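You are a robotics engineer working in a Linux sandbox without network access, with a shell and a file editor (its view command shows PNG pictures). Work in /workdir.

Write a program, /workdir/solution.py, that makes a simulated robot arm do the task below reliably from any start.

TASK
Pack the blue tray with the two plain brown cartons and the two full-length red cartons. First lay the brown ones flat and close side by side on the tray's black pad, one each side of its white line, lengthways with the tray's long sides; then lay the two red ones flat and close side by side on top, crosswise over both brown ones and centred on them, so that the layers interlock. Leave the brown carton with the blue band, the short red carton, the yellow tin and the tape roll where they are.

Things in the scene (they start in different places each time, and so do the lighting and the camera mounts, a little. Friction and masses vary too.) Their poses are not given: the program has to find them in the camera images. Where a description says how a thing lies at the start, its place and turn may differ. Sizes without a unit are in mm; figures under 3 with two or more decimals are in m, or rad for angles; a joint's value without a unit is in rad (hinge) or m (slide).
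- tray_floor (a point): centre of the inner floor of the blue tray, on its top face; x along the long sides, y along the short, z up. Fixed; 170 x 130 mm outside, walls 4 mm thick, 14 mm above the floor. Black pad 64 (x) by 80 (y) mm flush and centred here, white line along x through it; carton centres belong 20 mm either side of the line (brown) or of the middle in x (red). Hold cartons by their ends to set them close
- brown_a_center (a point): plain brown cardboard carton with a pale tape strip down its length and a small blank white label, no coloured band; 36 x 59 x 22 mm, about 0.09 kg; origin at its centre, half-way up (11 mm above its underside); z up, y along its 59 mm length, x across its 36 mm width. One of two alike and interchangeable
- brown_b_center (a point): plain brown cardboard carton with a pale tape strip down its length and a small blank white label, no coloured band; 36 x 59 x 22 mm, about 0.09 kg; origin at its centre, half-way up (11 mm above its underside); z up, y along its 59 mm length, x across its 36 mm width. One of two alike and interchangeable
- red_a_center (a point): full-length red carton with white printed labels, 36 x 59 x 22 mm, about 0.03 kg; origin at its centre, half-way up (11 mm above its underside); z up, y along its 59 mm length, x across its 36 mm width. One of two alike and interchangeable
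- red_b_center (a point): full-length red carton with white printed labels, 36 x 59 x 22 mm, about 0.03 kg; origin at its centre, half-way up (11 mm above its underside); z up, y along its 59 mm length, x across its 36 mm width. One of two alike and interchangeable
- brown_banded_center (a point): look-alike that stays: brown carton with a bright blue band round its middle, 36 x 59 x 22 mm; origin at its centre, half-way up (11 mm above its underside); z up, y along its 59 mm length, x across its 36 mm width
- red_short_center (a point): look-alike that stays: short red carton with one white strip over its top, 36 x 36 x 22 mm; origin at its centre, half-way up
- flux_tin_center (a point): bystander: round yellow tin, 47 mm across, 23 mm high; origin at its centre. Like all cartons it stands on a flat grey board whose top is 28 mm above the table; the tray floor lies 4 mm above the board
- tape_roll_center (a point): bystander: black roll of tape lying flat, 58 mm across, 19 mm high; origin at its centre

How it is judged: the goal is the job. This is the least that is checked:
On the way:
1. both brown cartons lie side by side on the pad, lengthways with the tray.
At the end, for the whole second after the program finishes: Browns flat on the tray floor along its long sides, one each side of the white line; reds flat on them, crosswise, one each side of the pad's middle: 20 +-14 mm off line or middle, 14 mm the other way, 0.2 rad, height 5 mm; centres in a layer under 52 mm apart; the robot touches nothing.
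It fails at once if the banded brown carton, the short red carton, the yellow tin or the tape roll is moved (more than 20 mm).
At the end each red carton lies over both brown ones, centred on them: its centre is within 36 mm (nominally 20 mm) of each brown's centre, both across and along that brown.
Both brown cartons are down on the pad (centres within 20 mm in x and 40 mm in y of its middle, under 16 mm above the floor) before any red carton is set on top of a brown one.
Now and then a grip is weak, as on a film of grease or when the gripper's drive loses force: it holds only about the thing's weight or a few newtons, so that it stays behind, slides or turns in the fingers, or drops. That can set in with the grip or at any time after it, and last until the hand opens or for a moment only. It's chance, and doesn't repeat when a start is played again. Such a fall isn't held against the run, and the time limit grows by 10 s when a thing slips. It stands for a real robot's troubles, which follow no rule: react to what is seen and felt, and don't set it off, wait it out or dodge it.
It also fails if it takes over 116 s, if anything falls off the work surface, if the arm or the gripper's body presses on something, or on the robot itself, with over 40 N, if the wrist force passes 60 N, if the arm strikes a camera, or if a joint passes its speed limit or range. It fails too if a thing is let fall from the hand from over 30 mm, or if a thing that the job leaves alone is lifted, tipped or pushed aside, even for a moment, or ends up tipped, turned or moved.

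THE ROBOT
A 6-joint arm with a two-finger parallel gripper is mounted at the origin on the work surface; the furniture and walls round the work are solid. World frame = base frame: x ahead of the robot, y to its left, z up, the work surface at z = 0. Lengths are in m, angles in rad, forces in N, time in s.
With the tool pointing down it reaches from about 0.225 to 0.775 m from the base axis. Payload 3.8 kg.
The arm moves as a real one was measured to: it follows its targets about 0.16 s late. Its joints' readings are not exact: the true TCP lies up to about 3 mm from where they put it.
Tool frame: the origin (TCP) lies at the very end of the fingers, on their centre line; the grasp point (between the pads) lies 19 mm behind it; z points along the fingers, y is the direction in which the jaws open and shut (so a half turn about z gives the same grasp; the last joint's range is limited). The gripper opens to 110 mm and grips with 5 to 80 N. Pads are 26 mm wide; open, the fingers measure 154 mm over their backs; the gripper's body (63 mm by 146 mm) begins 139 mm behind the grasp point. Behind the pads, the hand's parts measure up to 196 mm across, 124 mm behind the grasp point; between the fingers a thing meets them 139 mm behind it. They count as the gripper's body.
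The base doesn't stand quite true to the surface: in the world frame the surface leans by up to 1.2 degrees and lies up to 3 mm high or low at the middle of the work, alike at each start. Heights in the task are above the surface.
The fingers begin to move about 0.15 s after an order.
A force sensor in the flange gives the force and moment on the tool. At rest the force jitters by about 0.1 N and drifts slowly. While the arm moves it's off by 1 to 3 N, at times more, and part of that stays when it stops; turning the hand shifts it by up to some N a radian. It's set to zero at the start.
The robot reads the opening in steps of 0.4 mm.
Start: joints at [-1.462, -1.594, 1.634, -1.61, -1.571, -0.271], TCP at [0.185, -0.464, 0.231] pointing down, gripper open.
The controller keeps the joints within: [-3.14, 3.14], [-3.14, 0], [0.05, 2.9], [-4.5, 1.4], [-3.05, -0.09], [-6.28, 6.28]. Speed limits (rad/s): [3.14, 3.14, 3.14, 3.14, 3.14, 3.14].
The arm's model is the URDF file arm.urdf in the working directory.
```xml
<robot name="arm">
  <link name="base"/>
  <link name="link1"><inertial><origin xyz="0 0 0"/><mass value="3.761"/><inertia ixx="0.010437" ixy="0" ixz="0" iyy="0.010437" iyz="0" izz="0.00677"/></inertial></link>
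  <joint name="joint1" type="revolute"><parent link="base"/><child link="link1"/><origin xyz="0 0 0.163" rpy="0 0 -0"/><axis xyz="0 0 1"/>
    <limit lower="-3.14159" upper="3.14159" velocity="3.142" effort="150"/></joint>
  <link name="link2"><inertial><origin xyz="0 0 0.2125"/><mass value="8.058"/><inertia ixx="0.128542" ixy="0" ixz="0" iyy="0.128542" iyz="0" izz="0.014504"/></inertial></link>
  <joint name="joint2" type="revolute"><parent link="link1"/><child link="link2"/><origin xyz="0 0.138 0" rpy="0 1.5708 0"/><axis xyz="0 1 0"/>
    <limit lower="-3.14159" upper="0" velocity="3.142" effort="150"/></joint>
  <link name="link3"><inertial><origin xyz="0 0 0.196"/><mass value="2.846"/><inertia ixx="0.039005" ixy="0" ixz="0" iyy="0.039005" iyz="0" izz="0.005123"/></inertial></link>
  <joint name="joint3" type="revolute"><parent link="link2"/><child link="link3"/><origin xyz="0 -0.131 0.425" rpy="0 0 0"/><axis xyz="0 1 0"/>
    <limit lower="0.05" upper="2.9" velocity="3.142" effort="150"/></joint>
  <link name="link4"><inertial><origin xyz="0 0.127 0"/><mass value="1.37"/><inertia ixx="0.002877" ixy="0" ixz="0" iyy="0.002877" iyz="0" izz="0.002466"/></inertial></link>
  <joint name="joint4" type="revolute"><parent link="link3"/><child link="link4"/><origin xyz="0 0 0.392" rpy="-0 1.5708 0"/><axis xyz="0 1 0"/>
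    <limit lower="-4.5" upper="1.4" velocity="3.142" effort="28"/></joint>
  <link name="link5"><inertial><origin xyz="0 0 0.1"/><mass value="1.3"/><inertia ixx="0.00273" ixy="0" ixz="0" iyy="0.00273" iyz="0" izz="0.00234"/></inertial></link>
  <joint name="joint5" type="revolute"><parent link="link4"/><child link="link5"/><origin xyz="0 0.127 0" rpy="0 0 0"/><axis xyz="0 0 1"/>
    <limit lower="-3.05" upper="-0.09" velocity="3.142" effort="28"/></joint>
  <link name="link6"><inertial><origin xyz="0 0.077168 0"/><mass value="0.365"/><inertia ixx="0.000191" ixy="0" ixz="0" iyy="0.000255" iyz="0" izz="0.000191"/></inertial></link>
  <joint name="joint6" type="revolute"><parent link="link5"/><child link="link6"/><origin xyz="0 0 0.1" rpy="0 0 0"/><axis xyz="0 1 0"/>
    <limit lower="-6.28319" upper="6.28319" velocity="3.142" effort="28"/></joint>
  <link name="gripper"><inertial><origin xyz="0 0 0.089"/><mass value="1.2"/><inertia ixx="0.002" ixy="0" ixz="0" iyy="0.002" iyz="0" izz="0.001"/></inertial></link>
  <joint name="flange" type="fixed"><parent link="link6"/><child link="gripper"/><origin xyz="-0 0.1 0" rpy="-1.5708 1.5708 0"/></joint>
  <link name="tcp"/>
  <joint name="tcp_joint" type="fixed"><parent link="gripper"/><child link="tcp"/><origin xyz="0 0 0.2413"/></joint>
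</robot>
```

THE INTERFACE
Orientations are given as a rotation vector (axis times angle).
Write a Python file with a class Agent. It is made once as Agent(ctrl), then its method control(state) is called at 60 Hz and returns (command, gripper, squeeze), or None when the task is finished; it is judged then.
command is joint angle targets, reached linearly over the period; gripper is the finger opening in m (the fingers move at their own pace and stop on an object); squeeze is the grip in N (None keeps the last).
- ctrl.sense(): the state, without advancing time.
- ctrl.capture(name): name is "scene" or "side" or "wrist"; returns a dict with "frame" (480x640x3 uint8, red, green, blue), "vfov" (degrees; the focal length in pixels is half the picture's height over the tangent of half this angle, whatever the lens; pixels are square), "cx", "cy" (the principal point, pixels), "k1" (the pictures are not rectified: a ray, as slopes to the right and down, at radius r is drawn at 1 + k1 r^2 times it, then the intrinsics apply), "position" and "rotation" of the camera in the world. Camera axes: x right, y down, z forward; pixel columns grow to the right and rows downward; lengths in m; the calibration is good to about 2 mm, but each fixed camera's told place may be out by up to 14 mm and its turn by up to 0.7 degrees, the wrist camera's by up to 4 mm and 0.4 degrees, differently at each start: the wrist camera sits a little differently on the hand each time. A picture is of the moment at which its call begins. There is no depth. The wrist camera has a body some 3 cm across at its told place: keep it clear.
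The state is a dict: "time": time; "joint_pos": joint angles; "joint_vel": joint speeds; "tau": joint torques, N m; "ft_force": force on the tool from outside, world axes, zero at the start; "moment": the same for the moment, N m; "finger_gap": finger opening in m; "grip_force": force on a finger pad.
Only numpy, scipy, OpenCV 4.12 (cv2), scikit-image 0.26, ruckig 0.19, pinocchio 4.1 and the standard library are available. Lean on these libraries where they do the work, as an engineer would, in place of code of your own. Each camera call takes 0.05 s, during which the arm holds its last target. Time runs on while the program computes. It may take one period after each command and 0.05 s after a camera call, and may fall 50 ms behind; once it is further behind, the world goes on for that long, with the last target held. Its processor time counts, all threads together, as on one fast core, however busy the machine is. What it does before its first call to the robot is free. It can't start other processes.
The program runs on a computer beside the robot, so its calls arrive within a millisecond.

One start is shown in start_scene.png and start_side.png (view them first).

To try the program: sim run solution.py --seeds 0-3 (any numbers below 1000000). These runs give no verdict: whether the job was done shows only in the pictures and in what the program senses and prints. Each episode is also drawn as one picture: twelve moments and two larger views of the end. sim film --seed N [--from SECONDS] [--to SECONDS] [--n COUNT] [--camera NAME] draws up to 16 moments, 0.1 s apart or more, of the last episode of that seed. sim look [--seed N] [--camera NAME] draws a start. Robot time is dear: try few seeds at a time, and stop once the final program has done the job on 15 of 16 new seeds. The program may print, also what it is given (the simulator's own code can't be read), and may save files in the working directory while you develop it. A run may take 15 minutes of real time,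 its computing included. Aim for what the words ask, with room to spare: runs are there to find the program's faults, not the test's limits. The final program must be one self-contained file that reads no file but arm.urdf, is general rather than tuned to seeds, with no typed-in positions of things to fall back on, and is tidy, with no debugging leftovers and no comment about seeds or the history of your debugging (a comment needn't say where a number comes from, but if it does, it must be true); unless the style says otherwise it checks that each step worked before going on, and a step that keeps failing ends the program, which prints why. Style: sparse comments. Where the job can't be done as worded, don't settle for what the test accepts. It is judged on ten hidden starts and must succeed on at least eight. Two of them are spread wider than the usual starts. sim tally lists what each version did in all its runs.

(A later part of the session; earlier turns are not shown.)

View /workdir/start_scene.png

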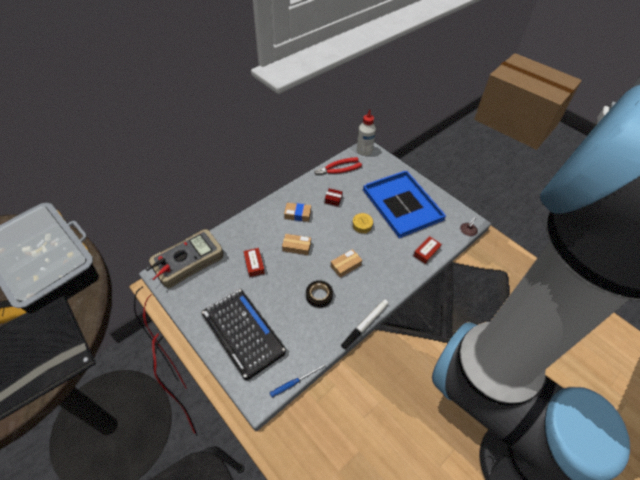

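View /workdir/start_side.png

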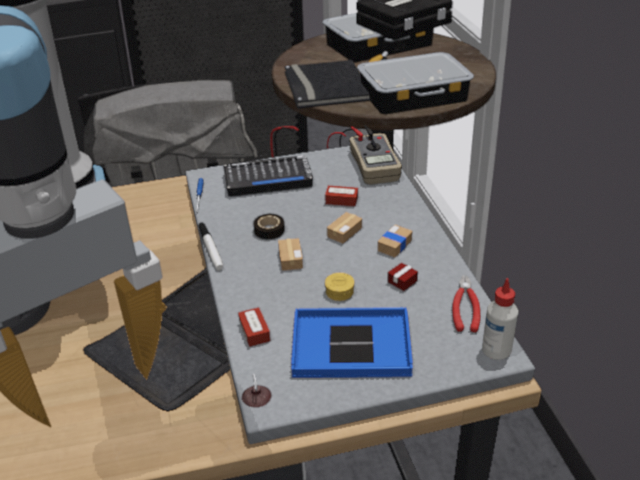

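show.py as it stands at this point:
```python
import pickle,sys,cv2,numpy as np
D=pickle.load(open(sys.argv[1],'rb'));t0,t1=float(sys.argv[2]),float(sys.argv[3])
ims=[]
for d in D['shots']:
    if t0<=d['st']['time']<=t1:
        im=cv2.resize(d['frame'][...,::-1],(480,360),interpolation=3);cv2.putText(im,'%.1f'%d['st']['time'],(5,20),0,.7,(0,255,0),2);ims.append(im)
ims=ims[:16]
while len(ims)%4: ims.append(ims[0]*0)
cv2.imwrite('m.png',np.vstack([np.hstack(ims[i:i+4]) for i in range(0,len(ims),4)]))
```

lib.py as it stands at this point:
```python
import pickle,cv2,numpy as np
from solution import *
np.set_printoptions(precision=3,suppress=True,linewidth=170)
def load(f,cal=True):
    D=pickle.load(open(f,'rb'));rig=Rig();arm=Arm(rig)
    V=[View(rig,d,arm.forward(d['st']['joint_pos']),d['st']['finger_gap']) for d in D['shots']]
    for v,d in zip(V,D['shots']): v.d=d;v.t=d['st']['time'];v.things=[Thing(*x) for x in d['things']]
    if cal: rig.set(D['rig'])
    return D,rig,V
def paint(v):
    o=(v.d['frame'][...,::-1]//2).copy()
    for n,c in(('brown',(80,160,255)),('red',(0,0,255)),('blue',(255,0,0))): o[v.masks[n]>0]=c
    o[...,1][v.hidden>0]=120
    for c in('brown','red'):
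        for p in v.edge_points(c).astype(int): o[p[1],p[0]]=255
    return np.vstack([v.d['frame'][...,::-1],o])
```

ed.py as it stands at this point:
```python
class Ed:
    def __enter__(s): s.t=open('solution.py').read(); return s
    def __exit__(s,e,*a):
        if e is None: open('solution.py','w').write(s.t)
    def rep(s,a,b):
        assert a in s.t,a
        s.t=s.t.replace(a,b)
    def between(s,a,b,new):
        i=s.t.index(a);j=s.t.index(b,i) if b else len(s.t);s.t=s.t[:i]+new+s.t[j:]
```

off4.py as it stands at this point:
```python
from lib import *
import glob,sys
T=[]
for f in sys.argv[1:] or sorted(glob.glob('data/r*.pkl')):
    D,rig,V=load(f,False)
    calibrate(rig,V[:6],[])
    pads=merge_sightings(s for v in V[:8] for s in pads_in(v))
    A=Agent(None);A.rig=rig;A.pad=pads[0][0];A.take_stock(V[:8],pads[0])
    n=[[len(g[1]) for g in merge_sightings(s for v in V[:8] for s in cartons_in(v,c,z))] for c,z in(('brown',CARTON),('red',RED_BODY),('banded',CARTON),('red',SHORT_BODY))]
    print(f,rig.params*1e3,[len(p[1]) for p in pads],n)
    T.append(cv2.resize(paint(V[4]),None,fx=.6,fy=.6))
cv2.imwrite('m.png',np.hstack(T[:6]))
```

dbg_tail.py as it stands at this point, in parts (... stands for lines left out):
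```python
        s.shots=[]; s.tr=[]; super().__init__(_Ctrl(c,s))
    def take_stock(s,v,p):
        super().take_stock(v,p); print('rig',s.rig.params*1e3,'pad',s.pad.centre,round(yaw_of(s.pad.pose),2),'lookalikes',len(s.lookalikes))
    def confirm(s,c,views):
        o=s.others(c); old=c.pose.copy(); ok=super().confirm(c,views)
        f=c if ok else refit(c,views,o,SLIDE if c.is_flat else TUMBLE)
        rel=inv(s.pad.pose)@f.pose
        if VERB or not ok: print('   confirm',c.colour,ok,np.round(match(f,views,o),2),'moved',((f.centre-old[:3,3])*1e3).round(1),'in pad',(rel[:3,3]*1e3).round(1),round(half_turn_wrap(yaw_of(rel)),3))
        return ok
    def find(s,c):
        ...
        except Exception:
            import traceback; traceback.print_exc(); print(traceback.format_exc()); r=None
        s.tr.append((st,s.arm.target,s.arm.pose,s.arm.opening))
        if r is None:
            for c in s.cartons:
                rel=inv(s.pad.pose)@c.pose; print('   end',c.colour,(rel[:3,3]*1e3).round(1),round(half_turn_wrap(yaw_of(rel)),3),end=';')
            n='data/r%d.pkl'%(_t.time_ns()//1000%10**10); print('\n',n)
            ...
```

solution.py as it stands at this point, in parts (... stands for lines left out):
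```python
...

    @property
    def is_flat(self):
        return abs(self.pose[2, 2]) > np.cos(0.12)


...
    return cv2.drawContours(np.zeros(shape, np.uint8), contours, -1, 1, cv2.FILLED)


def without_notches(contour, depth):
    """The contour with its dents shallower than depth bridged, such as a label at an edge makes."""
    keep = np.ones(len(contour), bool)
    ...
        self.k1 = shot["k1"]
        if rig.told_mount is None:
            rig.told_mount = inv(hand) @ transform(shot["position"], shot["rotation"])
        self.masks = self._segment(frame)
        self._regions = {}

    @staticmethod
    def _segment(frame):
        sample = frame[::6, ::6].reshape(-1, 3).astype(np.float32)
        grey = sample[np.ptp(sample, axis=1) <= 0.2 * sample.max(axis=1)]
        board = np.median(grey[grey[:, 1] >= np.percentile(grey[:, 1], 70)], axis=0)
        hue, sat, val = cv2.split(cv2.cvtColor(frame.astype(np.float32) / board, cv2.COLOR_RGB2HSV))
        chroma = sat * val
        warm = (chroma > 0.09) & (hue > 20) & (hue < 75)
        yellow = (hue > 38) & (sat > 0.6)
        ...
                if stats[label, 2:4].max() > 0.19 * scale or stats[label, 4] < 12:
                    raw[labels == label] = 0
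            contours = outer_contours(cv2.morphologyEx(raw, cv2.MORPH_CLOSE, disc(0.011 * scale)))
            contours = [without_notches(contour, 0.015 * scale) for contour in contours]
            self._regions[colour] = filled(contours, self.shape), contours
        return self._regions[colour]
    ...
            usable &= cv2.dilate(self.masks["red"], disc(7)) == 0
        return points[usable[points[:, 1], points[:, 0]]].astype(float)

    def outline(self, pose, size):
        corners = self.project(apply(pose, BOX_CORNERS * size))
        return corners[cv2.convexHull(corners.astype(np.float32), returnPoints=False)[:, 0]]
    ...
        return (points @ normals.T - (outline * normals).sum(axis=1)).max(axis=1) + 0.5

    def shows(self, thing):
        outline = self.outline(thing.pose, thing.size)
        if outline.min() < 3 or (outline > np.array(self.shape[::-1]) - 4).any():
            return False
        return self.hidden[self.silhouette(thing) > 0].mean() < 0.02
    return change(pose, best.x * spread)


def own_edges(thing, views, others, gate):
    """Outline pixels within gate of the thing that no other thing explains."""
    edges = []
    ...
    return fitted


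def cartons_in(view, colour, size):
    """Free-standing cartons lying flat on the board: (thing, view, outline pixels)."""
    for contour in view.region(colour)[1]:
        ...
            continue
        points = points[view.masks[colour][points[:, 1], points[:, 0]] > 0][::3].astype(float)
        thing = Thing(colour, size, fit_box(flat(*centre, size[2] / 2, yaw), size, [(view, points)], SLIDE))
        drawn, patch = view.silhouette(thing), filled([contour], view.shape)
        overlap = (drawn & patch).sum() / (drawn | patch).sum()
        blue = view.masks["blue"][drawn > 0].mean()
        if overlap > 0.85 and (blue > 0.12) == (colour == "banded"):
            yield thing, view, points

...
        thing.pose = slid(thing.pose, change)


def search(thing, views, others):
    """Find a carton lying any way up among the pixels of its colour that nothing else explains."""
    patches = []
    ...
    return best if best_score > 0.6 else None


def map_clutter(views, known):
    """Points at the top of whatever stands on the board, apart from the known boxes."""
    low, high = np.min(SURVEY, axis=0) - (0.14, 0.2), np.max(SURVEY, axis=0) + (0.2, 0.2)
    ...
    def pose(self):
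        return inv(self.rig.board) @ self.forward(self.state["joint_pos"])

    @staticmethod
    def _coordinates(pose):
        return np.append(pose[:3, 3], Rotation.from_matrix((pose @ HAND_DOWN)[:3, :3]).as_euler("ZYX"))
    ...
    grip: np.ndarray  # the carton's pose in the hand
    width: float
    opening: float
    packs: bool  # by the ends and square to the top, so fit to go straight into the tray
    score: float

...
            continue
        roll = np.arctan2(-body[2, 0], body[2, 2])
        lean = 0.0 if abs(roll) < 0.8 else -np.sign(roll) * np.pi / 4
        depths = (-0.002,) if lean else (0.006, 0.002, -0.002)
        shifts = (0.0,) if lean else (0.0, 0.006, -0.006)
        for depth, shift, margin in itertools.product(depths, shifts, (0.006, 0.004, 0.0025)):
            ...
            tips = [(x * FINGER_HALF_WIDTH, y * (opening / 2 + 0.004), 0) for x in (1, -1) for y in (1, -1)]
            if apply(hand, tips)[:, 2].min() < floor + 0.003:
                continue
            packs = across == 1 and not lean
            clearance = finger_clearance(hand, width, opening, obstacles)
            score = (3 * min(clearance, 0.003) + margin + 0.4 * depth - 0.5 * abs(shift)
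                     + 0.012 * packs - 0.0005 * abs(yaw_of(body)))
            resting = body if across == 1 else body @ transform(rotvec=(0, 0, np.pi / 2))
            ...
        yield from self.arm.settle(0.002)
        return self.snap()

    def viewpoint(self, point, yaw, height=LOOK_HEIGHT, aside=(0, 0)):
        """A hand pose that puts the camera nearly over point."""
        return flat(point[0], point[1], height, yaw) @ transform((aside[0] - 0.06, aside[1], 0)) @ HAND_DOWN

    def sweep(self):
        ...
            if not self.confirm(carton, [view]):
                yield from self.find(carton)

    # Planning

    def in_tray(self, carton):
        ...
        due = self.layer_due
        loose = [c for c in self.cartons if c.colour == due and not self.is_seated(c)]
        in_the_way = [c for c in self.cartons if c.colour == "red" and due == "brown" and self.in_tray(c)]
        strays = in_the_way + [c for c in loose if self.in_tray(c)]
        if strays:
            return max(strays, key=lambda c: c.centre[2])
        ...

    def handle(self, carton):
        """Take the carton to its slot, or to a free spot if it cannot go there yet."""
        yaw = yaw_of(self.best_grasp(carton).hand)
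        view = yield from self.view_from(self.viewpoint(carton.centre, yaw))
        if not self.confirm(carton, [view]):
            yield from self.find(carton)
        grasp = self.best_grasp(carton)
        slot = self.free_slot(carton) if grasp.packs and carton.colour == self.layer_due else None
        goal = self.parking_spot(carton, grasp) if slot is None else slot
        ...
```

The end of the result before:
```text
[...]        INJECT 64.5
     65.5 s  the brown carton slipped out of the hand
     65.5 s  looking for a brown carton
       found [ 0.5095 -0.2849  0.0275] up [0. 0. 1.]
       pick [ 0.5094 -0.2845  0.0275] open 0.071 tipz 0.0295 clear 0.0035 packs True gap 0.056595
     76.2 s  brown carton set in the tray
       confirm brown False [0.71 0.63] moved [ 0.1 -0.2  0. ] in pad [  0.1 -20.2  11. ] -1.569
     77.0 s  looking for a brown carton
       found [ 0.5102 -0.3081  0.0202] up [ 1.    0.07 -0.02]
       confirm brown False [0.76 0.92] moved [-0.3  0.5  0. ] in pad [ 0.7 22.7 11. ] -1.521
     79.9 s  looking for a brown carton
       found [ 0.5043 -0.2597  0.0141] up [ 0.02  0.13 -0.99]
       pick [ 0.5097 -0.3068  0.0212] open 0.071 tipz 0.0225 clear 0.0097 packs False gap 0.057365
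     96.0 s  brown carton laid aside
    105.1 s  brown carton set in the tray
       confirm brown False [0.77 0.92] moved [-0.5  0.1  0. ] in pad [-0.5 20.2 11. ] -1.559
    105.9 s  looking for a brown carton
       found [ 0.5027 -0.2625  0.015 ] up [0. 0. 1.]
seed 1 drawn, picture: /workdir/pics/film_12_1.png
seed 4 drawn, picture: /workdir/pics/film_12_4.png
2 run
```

```bash
cd /workdir; python3 show.py data/r1659055722.pkl 12 60
```

View /workdir/m.png

View /workdir/pics/film_12_4.png

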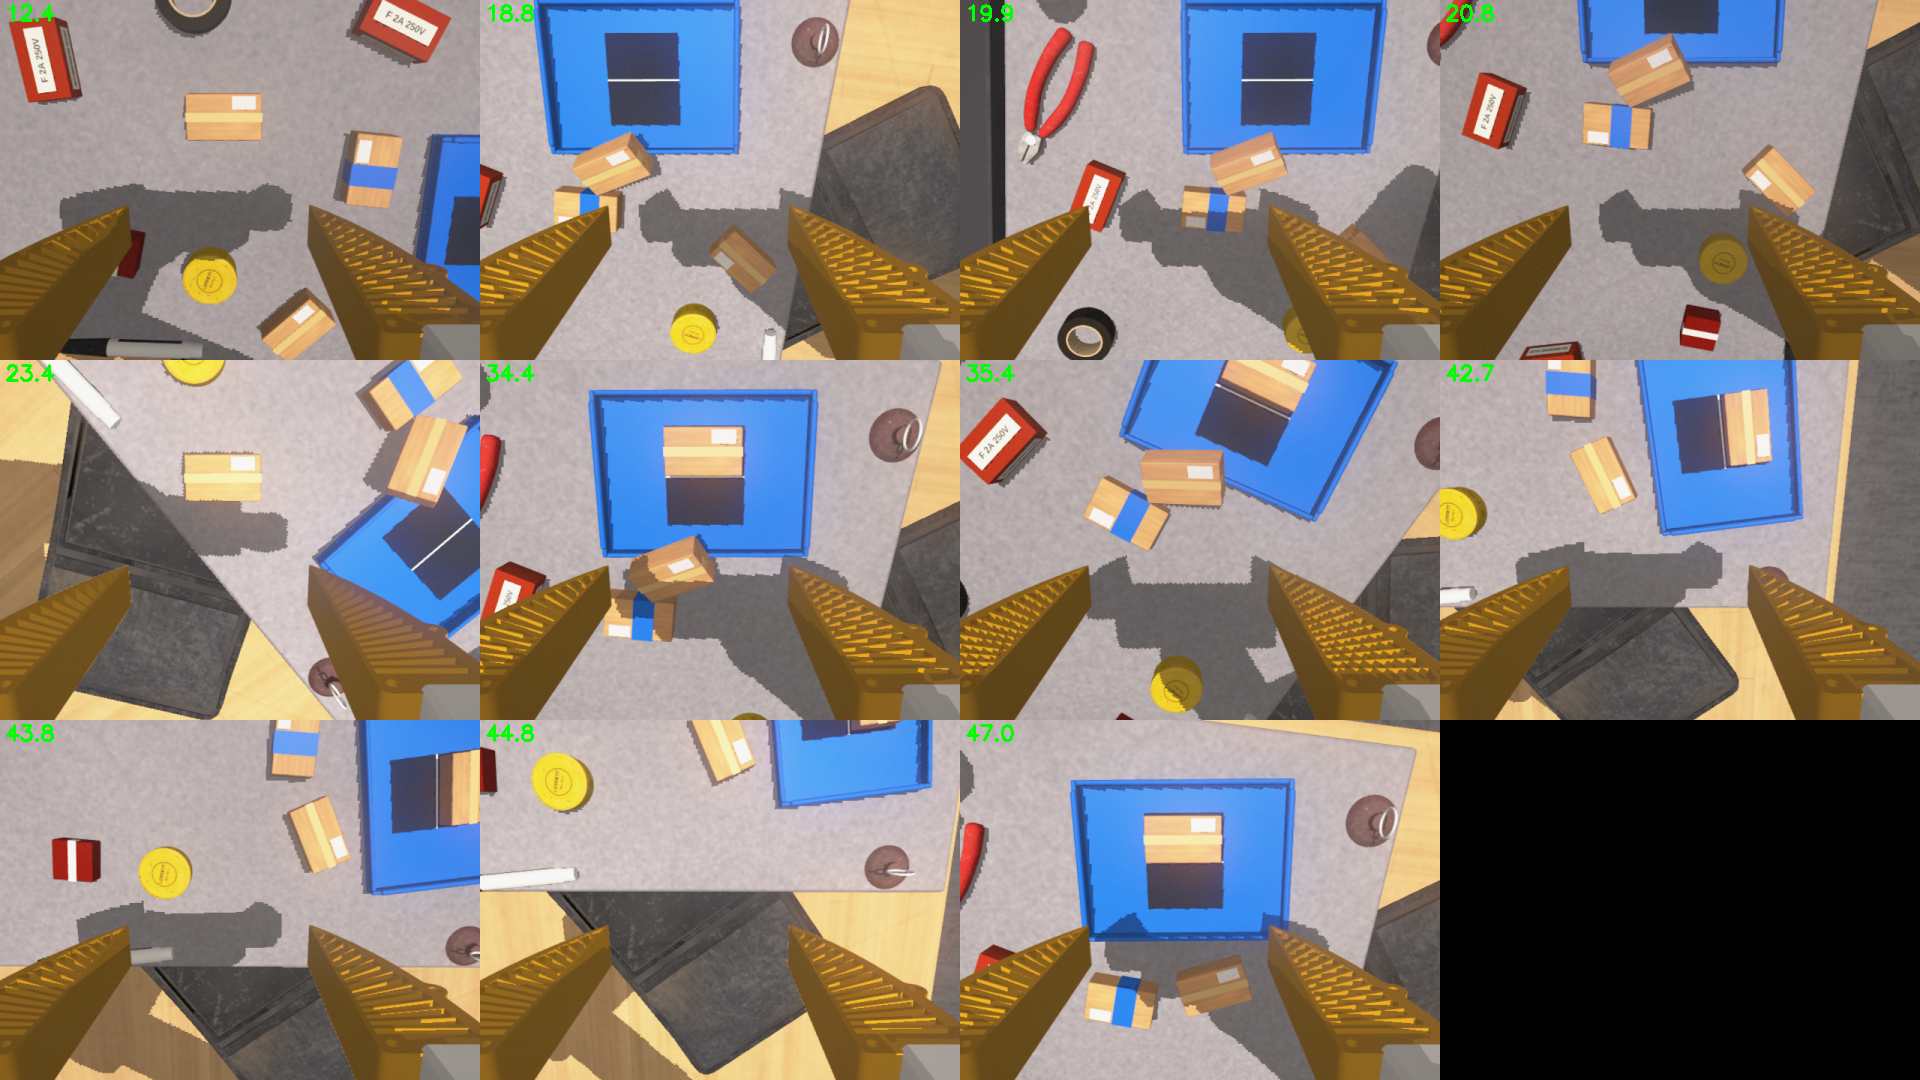

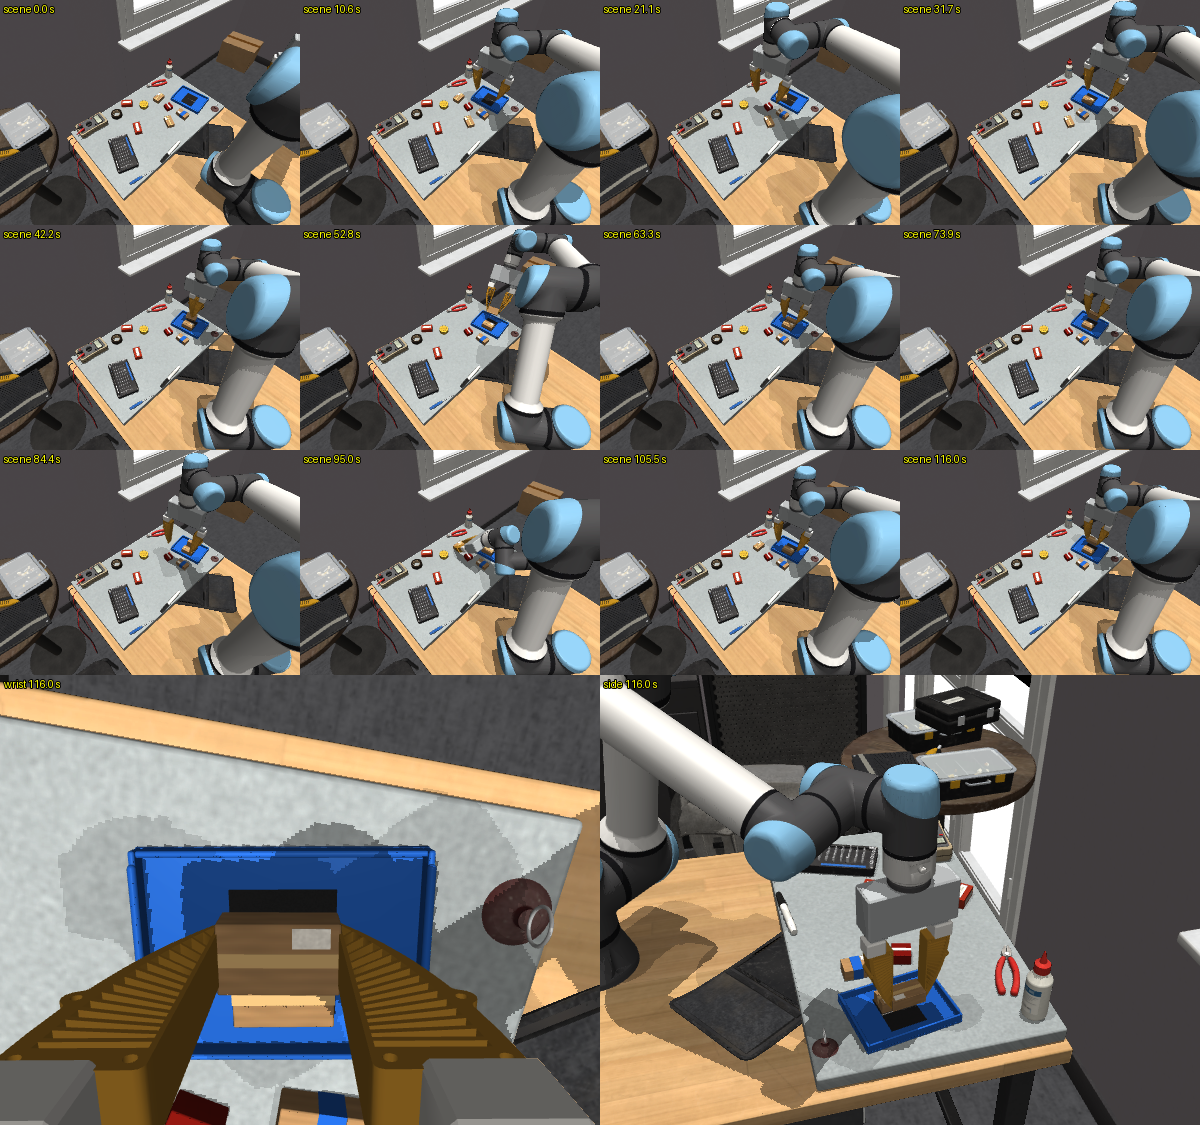

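```bash
cd /workdir; python3 - <<'E'
from lib import *
D,rig,V=load('data/r1659055722.pkl');T=[]
for v in V:
    if round(v.t,1) in (34.4,42.7,47.0,35.4):
        c=[t for t in v.things if t.colour=='brown'];c=min(c,key=lambda t:np.linalg.norm(t.centre-D['pad'][:3,3])) if abs(v.t-35.4)>.1 else max(c,key=lambda t:t.centre[2])
        m=(v.project(c.centre[None])[0]-80).astype(int).clip(0,[480,320]);P=paint(v)
        T.append(cv2.resize(np.vstack([P[o+m[1]:o+m[1]+160,m[0]:m[0]+160] for o in(0,480)]),None,fx=3,fy=3,interpolation=0))
        if abs(v.t-47)<.1: print(v.d['frame'][m[1]+100:m[1]+135:2,m[0]+80])
cv2.imwrite('m.png',np.hstack(T))
E
```

View /workdir/m.png

```text
[[246 214 147]
 [245 208 145]
 [244 202 142]
 [244 203 140]
 [245 208 142]
 [245 207 142]
 [244 201 140]
 [244 206 142]
 [205 149 113]
 [ 90  67  77]
 [102  81  87]
 [ 96  78  83]
 [ 98  79  86]
 [ 95  77  84]
 [ 93  76  83]
 [ 91  75  83]
 [ 94  78  86]
 [ 86  73  81]]
```

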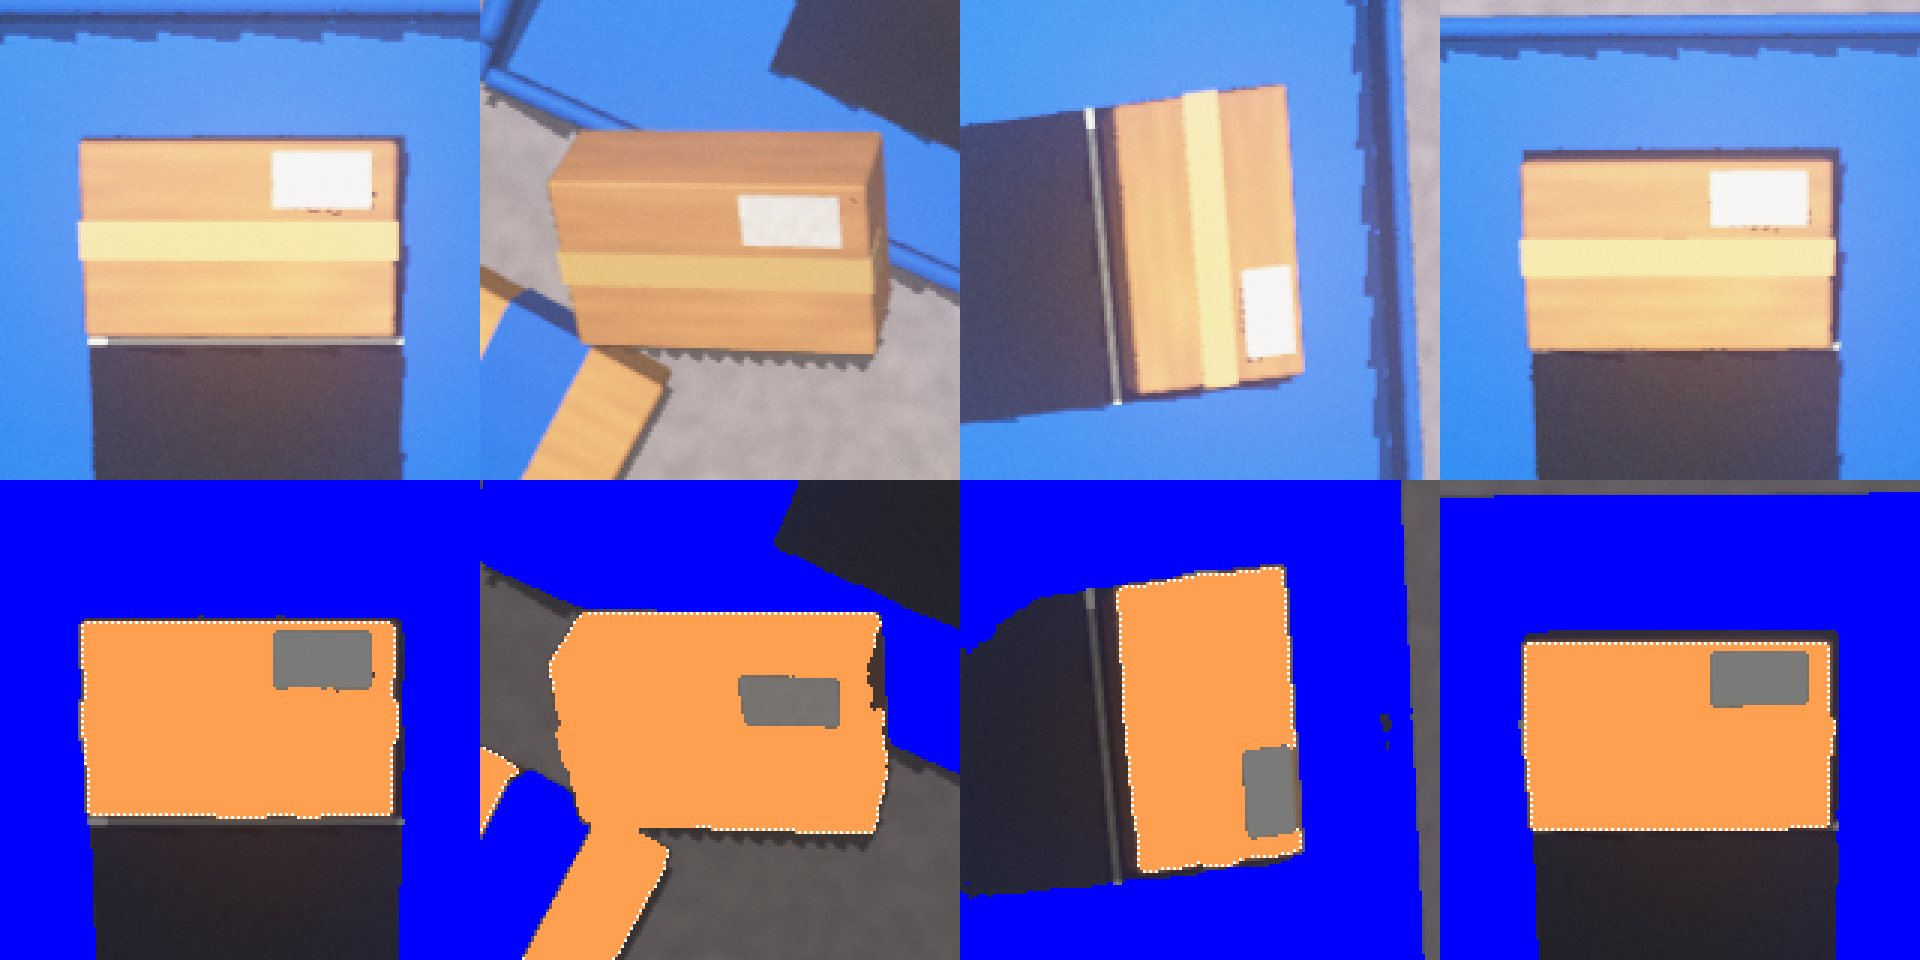

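```bash
cd /workdir; python3 - <<'E'
from ed import Ed
with Ed() as e:
    e.between('def without_notches','class Rig','''def without_notches(contour, width):
    """The contour with its dents narrower than width bridged, such as a label at an edge makes."""
    hull = cv2.convexHull(contour)
    dented = np.array([cv2.pointPolygonTest(hull, point, True) > 2.5 for point in contour[:, 0].tolist()])
    first = np.argmin(dented)
    contour, dented = np.roll(contour, -first, axis=0), np.roll(dented, -first)
    for start, stop in np.flatnonzero(np.diff(dented, append=False)).reshape(-1, 2):
        if np.linalg.norm(contour[start] - contour[stop]) > width:
            dented[start:stop + 1] = False
    return contour[~dented]


def outside_distance(points, polygon):
    """Distance of points beyond the sides of a convex polygon, negative inside."""
    sides = np.roll(polygon, -1, axis=0) - polygon
    normals = sides[:, ::-1] * (1, -1) / (np.hypot(*sides.T)[:, None] + 1e-12)
    return (points @ normals.T - (polygon * normals).sum(axis=1)).max(axis=1)


def convex(points):
    return points[cv2.convexHull(points.astype(np.float32), returnPoints=False)[:, 0]]


''')
    e.rep('without_notches(contour, 0.015 * scale)','without_notches(contour, 0.022 * scale)')
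    e.rep('''        self.masks = self._segment(frame)
''','''        self.picture = self._balanced(frame)
        self.masks = self._segment(self.picture)
''')
    e.rep('''    def _segment(frame):
''','''    def _balanced(frame):
        """The picture scaled so that the lit grey board has the value 1 in each channel."""
''')
    e.rep('''        hue, sat, val = cv2.split(cv2.cvtColor(frame.astype(np.float32) / board, cv2.COLOR_RGB2HSV))
''','''        return frame.astype(np.float32) / board

    @staticmethod
    def _segment(picture):
        hue, sat, val = cv2.split(cv2.cvtColor(picture, cv2.COLOR_RGB2HSV))
''')
    e.between('    def outline(self','    def shows','''    def outlines(self, pose, size):
        """Polygons of a box's whole silhouette and of its uppermost face."""
        corners = self.project(apply(pose, BOX_CORNERS * size))
        axis = np.argmax(np.abs(pose[2, :3]))
        return convex(corners), convex(corners[BOX_CORNERS[:, axis] * pose[2, axis] > 0])

    def silhouette(self, thing, top_only=False):
        outline = np.round(self.outlines(thing.pose, thing.size)[top_only] * 16).astype(np.int32)
        return cv2.fillConvexPoly(np.zeros(self.shape, np.uint8), outline, 1, shift=4)

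    def edge_error(self, points, pose, size):
        """How far outline pixels lie outside a box's picture, whose shaded sides may not show."""
        whole, top = (outside_distance(points, polygon) + 0.5 for polygon in self.outlines(pose, size))
        return np.where(np.abs(whole) <= np.abs(top), whole, top)

    def colours_at(self, pixels):
        return cv2.remap(self.picture, pixels[None].astype(np.float32), None, cv2.INTER_LINEAR)[0]

    def rim_contrast(self, thing):
        """Points round the thing's uppermost face, and whether the colour steps at each."""
        polygon = self.outlines(thing.pose, thing.size)[1]
        sides = np.roll(polygon, -1, axis=0) - polygon
        along = np.linspace(0.06, 0.94, 12)[:, None, None]
        points = (polygon + along * sides).reshape(-1, 2)
        across = np.tile(2 * sides[:, ::-1] * (1, -1) / np.hypot(*sides.T)[:, None], (len(along), 1))
        ratio = (self.colours_at(points + across) + 0.1) / (self.colours_at(points - across) + 0.1)
        return points, np.abs(np.log(ratio)).max(axis=1) > 0.12

''')
    e.rep('outline = self.outline(thing.pose, thing.size)\n        if outline.min()','outline = self.outlines(thing.pose, thing.size)[0]\n        if outline.min()')
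    e.between('def own_edges','def cartons_in','''def looks_like(other, thing):
    return other.colour == thing.colour or (other.colour, thing.colour) == ("banded", "brown")


def own_edges(thing, views, others, gate):
    """Outline pixels within gate of the thing that no other thing explains."""
    edges = []
    for view in views:
        points = view.edge_points(thing.colour)
        error = np.abs(view.edge_error(points, thing.pose, thing.size))
        keep = error < gate
        for other in others:
            if looks_like(other, thing):
                keep &= np.abs(view.edge_error(points, other.pose, other.size)) > np.minimum(error, 4)
        edges.append((view, points[keep]))
    return edges


def outline_share(thing, edges):
    errors = np.concatenate([view.edge_error(points, thing.pose, thing.size) for view, points in edges])
    return np.mean(1 / (1 + (errors / 2.5) ** 4)) if len(errors) >= 20 else 0.0


def face_shares(thing, views, others):
    """Shares of the uncovered top face that have the right colour, and of its rim that show."""
    coloured, steps = [], []
    for view in views:
        covered = view.hidden.copy()
        for other in others:
            if other.centre[2] > thing.centre[2] + 0.004:
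                covered |= view.silhouette(other)
        coloured.append(view.region(thing.colour)[0][view.silhouette(thing, True) > covered])
        points, step = view.rim_contrast(thing)
        columns, rows = np.clip(points, 0, np.array(view.shape[::-1]) - 1).astype(int).T
        steps.append(step[covered[rows, columns] == 0])
    return [part.sum() / max(part.size, 1) for part in map(np.concatenate, (coloured, steps))]


def overlap_depth(a, b):
    """How deep two boxes cut into each other, by separating axes; negative if they are apart."""
    axes = np.vstack([a.pose[:3, :3].T, b.pose[:3, :3].T,
                      np.cross(a.pose[:3, :3].T[:, None], b.pose[:3, :3].T).reshape(-1, 3)])
    lengths = np.linalg.norm(axes, axis=1)
    axes = axes[lengths > 0.05] / lengths[lengths > 0.05, None]
    reach = sum(np.abs(axes @ box.pose[:3, :3]) @ box.size / 2 for box in (a, b))
    return (reach - np.abs(axes @ (a.centre - b.centre))).min()


def refit(thing, views, others, freedom):
    fitted = Thing(thing.colour, thing.size, thing.pose)
    for gate in (18, 6):
        fitted.pose = fit_box(fitted.pose, thing.size, own_edges(fitted, views, others, gate), freedom)
    return fitted


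''')
    e.rep('''        drawn, patch = view.silhouette(thing), filled([contour], view.shape)
        overlap = (drawn & patch).sum() / (drawn | patch).sum()
        blue = view.masks["blue"][drawn > 0].mean()
        if overlap > 0.85 and''','''        whole, top = view.silhouette(thing), view.silhouette(thing, True)
        patch = filled([contour], view.shape)
        overlap = (whole & patch).sum() / (top | patch).sum()
        blue = view.masks["blue"][top > 0].mean()
        if overlap > 0.87 and''')
    e.between('def search','def map_clutter','''def unexplained_patches(thing, views, others):
    """Patches of the thing's colour that nothing else explains: (centre, yaw, view, edge pixels)."""
    for view in views:
        mask = view.region(thing.colour)[0].copy()
        for other in others:
            if looks_like(other, thing):
                mask[cv2.dilate(view.silhouette(other), disc(5)) > 0] = 0
        points = view.edge_points(thing.colour)
        columns, rows = points.astype(int).T
        for contour in outer_contours(cv2.morphologyEx(mask, cv2.MORPH_OPEN, disc(7))):
            centre, width, length, yaw = rectangle_of(view, contour[:, 0], CARTON[2])
            if width > 0.006 and 0.028 < length < 0.11:
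                near = cv2.dilate(filled([contour], view.shape), disc(7))[rows, columns] > 0
                if near.sum() >= 10:
                    yield centre, yaw, view, points[near][::2]


def best_pose(thing, patches, others, floor):
    """The likeliest pose for patches that show one carton, and its score between 0 and 1."""
    edges = [(view, points) for _, _, view, points in patches]
    views = list({id(view): view for view, _ in edges}.values())
    centre = np.mean([patch[0] for patch in patches], axis=0)
    main_yaw = max(patches, key=lambda patch: len(patch[3]))[1]

    def fitted(pose, freedom):
        return Thing(thing.colour, thing.size, fit_box(pose, thing.size, edges, freedom, softness=2.0))

    def score(guess):
        sunk = max([0.0, floor(guess) - guess.corners[:, 2].min()]
                   + [overlap_depth(guess, other) / 2 for other in others])
        coloured, rim = face_shares(guess, views, others)
        return outline_share(guess, edges) * coloured * (0.4 + 0.6 * rim) / (1 + (sunk / 0.004) ** 2)

    yaws = (main_yaw, main_yaw + np.pi / 2)
    ground = floor(Thing(thing.colour, thing.size, flat(*centre, 0, 0)))
    level = [fitted(flat(*centre, ground + layer * CARTON[2], yaw), SLIDE)
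             for layer in (0.5, 1.5, 2.5) for yaw in yaws]
    best_level = max(level, key=score)
    level_score = score(best_level)
    if level_score > 0.85:
        return refit(best_level, views, others, SLIDE).pose, level_score

    turns = [(0, 0.6, 0), (0, -0.6, 0), (0.5, 0, 0), (-0.5, 0, 0), (0, np.pi / 2, 0), (np.pi / 2, 0, 0)]
    starts = [flat(*centre, best_level.centre[2] + 0.004, yaw) @ transform(rotvec=turn)
              for yaw in yaws for turn in turns]
    starts += [best_level.pose @ transform(rotvec=turn) for turn in [(0, 0, 0)] + turns[:5]]
    best_free = max((fitted(start, TUMBLE) for start in starts), key=score)
    if level_score > 0.92 * score(best_free):
        return refit(best_level, views, others, SLIDE).pose, level_score
    return refit(best_free, views, others, TUMBLE).pose, score(best_free)


def search(thing, views, others, floor):
    """Find a carton lying any way up, starting where it was last known. None if it is not seen."""
    patches = sorted(unexplained_patches(thing, views, others),
                     key=lambda patch: np.linalg.norm(patch[0] - thing.centre[:2]))
    best, best_score = None, 0.4
    for _ in range(4):
        if not patches or best_score > 0.65:
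            break
        near = [np.linalg.norm(patch[0] - patches[0][0]) < 0.04 for patch in patches]
        group = list(itertools.compress(patches, near))
        patches = [patch for patch, taken in zip(patches, near) if not taken]
        pose, score = best_pose(thing, group, others, floor)
        if score > best_score:
            best, best_score = pose, score
    return best


''')
    e.between('    def confirm','    # Planning','''    def is_covered(self, carton):
        return any(other.centre[2] > carton.centre[2] + 0.008
                   and np.linalg.norm(other.centre[:2] - carton.centre[:2]) < 0.045
                   for other in self.cartons)

    def confirm(self, carton, views):
        """Refine the carton's pose if the pictures show it about where it is thought to be."""
        others = self.others(carton)
        fitted = refit(carton, views, others, SLIDE if carton.is_flat else TUMBLE)
        outline = outline_share(fitted, own_edges(fitted, views, others, 12))
        coloured = face_shares(fitted, views, others)[0]
        if outline < 0.8 or coloured < (0.5 if self.is_covered(carton) else 0.88):
            return False
        carton.pose = fitted.pose
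        return True

    def locate(self, carton, views):
        pose = search(carton, views, self.others(carton), self.floor_under)
        if pose is not None:
            carton.pose = pose
        return pose is not None

    def look_round(self, carton):
        """Locate the carton from three sides, and any neighbour that it has knocked."""
        yield from self.rise()
        self.arm.opening = FULL_OPEN
        yaw = half_turn_wrap(yaw_of(self.arm.target))
        views = []
        for aside in ((0.0, -0.06), (0.0, 0.06), (-0.07, 0.0)):
            views.append((yield from self.view_from(self.viewpoint(carton.centre, yaw, 0.14, aside))))
        found = self.locate(carton, views)
        knocked = False
        for other in self.cartons:
            shown = [view for view in views if view.shows(other)]
            if other is carton or len(shown) < 2:
                continue
            before = other.centre.copy()
            if not self.confirm(other, shown) and not self.is_covered(other):
                self.locate(other, shown)
            knocked |= np.linalg.norm(other.centre - before) > 0.003
        return self.locate(carton, views) if knocked else found

    def find(self, carton):
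        self.report(f"looking for a {carton.colour} carton")
        if (yield from self.look_round(carton)):
            return
        if not self.locate(carton, (yield from self.sweep())):
            raise Failure(f"a {carton.colour} carton is lost from sight")
        yield from self.look_round(carton)

    def inspect_tray(self):
        self.arm.opening = FULL_OPEN
        view = yield from self.view_from(self.viewpoint(self.pad.centre, yaw_of(self.arm.target)))
        for carton in sorted(filter(self.in_tray, self.cartons), key=lambda c: -c.centre[2]):
            if carton.is_flat and not self.confirm(carton, [view]) and not self.is_covered(carton):
                yield from self.find(carton)
                break

''')
    e.between('''    @staticmethod
    def rests_on''','    def slots','')
    e.rep('''def viewpoint(self, point, yaw, height=LOOK_HEIGHT, aside=(0, 0)):''','''def viewpoint(self, point, yaw, height=LOOK_HEIGHT, aside=(0, 0)):''')
    e.rep('transform((aside[0] - 0.06, aside[1], 0))','transform((-0.06 - aside[0], aside[1], 0))')
    e.rep('''        strays = in_the_way + [c for c in loose if self.in_tray(c)]''','''        strays = in_the_way + [c for c in loose if self.in_tray(c) or not c.is_flat]''')
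    e.rep('''        yaw = yaw_of(self.best_grasp(carton).hand)
        view = yield from self.view_from(self.viewpoint(carton.centre, yaw))
        if not self.confirm(carton, [view]):
            yield from self.find(carton)
''','''        if carton.is_flat:
            yaw = yaw_of(self.best_grasp(carton).hand)
            view = yield from self.view_from(self.viewpoint(carton.centre, yaw))
            if not self.confirm(carton, [view]):
                yield from self.find(carton)
''')
    e.rep('packs = across == 1 and not lean','packs = across == 1 and carton.is_flat')
    e.rep('by the ends and square to the top, so','by the ends of a flat carton, so')
    e.rep('depths = (-0.002,) if lean else (0.006, 0.002, -0.002)','depths = (-0.002, -0.005) if lean else (0.006, 0.002, -0.002, -0.004)')
    e.rep('3 * min(clearance, 0.003) + margin + 0.4 * depth','6 * min(clearance, 0.003) + margin + 0.6 * depth')
    e.rep('abs(self.pose[2, 2]) > np.cos(0.12)','abs(self.pose[2, 2]) > np.cos(0.08)')
s=open('dbg_tail.py').read()
s=s.replace("np.round(match(f,views,o),2)","np.round([outline_share(f,own_edges(f,views,o,12)),*face_shares(f,views,o)],2)")
s=s.replace("        if r is None:\n","        if r is None or (st['time']>115.5 and not hasattr(s,'saved')):\n            s.saved=1\n")
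open('dbg_tail.py','w').write(s)
E
cat > off6.py <<'E'
# replay confirm on logged pictures
from lib import *
import glob,sys,time
for f in sys.argv[1:]:
    D,rig,V=load(f);print(f)
    for v in V[8:]:
        if v.gap<.1: continue
        out=[]
        for c in v.things[:4]:
            if not v.shows(c): continue
            o=[t for t in v.things if t is not c];g=refit(c,[v],o,SLIDE)
            out.append('%s %s d%.1f'%(c.colour[0],np.round([outline_share(g,own_edges(g,[v],o,12)),*face_shares(g,[v],o)],2),np.linalg.norm(g.centre-c.centre)*1e3))
        print(' %.1f'%v.t,*out)
E
python3 off4.py; python3 off6.py data/r1366042675.pkl data/r1463137734.pkl data/r1659055722.pkl
```

```text
data/r1366042675.pkl [-0.895 -2.5    2.535  1.13   3.3    0.921 -0.531 -6.25  15.472] [3] [[4, 3], [5, 2], [3], [6]]
data/r1412149423.pkl [ 3.584 -1.487  2.007  3.173 -2.381  0.07  -0.867 -3.494 17.108] [5] [[5, 3], [2, 2], [4], [4]]
data/r1430102061.pkl [ 1.055  1.736 -1.015  2.902 -2.317  2.843 -0.689 -8.454 15.715] [4] [[4, 2], [3, 3], [5], [4]]
data/r1433541500.pkl [-0.102 -0.711  3.12   0.041  2.176 -1.22  -0.133 -4.456 13.6  ] [5] [[7, 3], [6, 3], [3], [3]]
data/r1435965190.pkl [ 0.863 -2.798  0.597 -0.342 -5.646 -5.351 -0.025 -4.47  17.426] [6] [[4, 4], [5, 3], [5], [4]]
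data/r1463137734.pkl [-0.255  3.548  1.015  1.851 -2.013 -4.853 -0.174 -7.376 11.469] [4] [[4, 3], [4, 2], [3], [3]]
data/r1659055722.pkl [ 3.489 -1.502  2.078  2.988 -1.989  0.081 -0.909 -4.109 17.249] [5] [[5, 3], [2, 2], [4], [4]]
data/r1366042675.pkl
 13.2 b [0.99 0.97 1.  ] d0.4 b [0.99 0.98 1.  ] d0.2
 21.7 b [1.   0.98 1.  ] d0.6 r [1.   0.98 0.83] d0.3
 24.3 b [1.   0.99 1.  ] d0.1 r [0.87 0.99 1.  ] d0.2
 33.6 b [1.   0.98 1.  ] d0.6 b [1.   0.98 1.  ] d0.1 r [1.   0.98 0.79] d0.3
 34.7 r [1.   0.98 1.  ] d0.3
 42.1 b [0.99 0.92 1.  ] d0.6 b [1.   0.97 1.  ] d0.1 r [1.   0.98 0.92] d0.2 r [1.   0.98 1.  ] d0.8
 43.8 b [1.   0.98 1.  ] d0.3 b [1.   0.99 1.  ] d0.6 r [1.   0.99 1.  ] d0.5 r [0.98 0.98 1.  ] d0.8
 52.9 b [0.99 0.8  1.  ] d0.2 b [0.98 0.8  1.  ] d0.2 r [1.   0.99 1.  ] d0.3 r [1.   0.99 1.  ] d0.0
data/r1463137734.pkl
 12.3 b [1.   0.96 1.  ] d0.2
 20.9 b [1.   0.97 1.  ] d0.3
 23.3 b [1.   0.97 1.  ] d0.7 r [0.85 0.98 1.  ] d0.9 r [0.94 0.97 1.  ] d0.6
 32.8 b [1.   0.98 1.  ] d0.4 b [1.   0.98 1.  ] d0.4
 33.7 b [0.99 0.97 1.  ] d0.8 b [1.   0.99 1.  ] d0.9
 34.8 b [0.99 0.97 1.  ] d0.9 b [0.99 0.98 1.  ] d0.7
 35.7 b [1.   0.98 1.  ] d0.5 r [0.99 0.96 1.  ] d0.2
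 38.1 r [1.   0.97 1.  ] d1.3 r [1.   0.98 1.  ] d0.5
 46.5 b [0.98 0.91 1.  ] d0.2 b [1.   0.97 1.  ] d0.4 r [1.   0.97 1.  ] d0.4
 48.2 r [1.   0.99 1.  ] d0.0
 57.5 b [0.97 0.74 1.  ] d0.0 b [0.97 0.77 1.  ] d0.1 r [1.   0.98 1.  ] d0.5 r [1.   0.98 1.  ] d0.1
data/r1659055722.pkl
 12.4 b [0.99 0.99 1.  ] d0.2 r [0.8  0.99 1.  ] d0.7
 18.8 b [1.   0.96 1.  ] d0.6 b [0.26 0.18 0.12] d6.4
 19.9 b [0.25 0.22 0.17] d12.4
 20.8 b [1.   0.98 1.  ] d0.5 b [0.29 0.21 0.08] d9.2 r [0.86 0.98 1.  ] d0.6
 23.4 b [0.99 0.99 1.  ] d0.9 b [0.6  0.96 0.42] d3.0
 34.4 b [0.99 0.96 1.  ] d0.7 b [0.84 0.97 0.48] d1.0
 35.4 b [0.65 0.98 0.67] d2.4
 42.7 b [0.98 0.93 1.  ] d0.7 b [0.79 0.6  0.4 ] d7.8
 43.8 b [0.76 0.63 0.44] d8.6
 44.8 b [0.82 0.61 0.43] d8.7
 47.0 b [0.99 0.94 1.  ] d1.9 b [0.98 0.97 1.  ] d0.5
```

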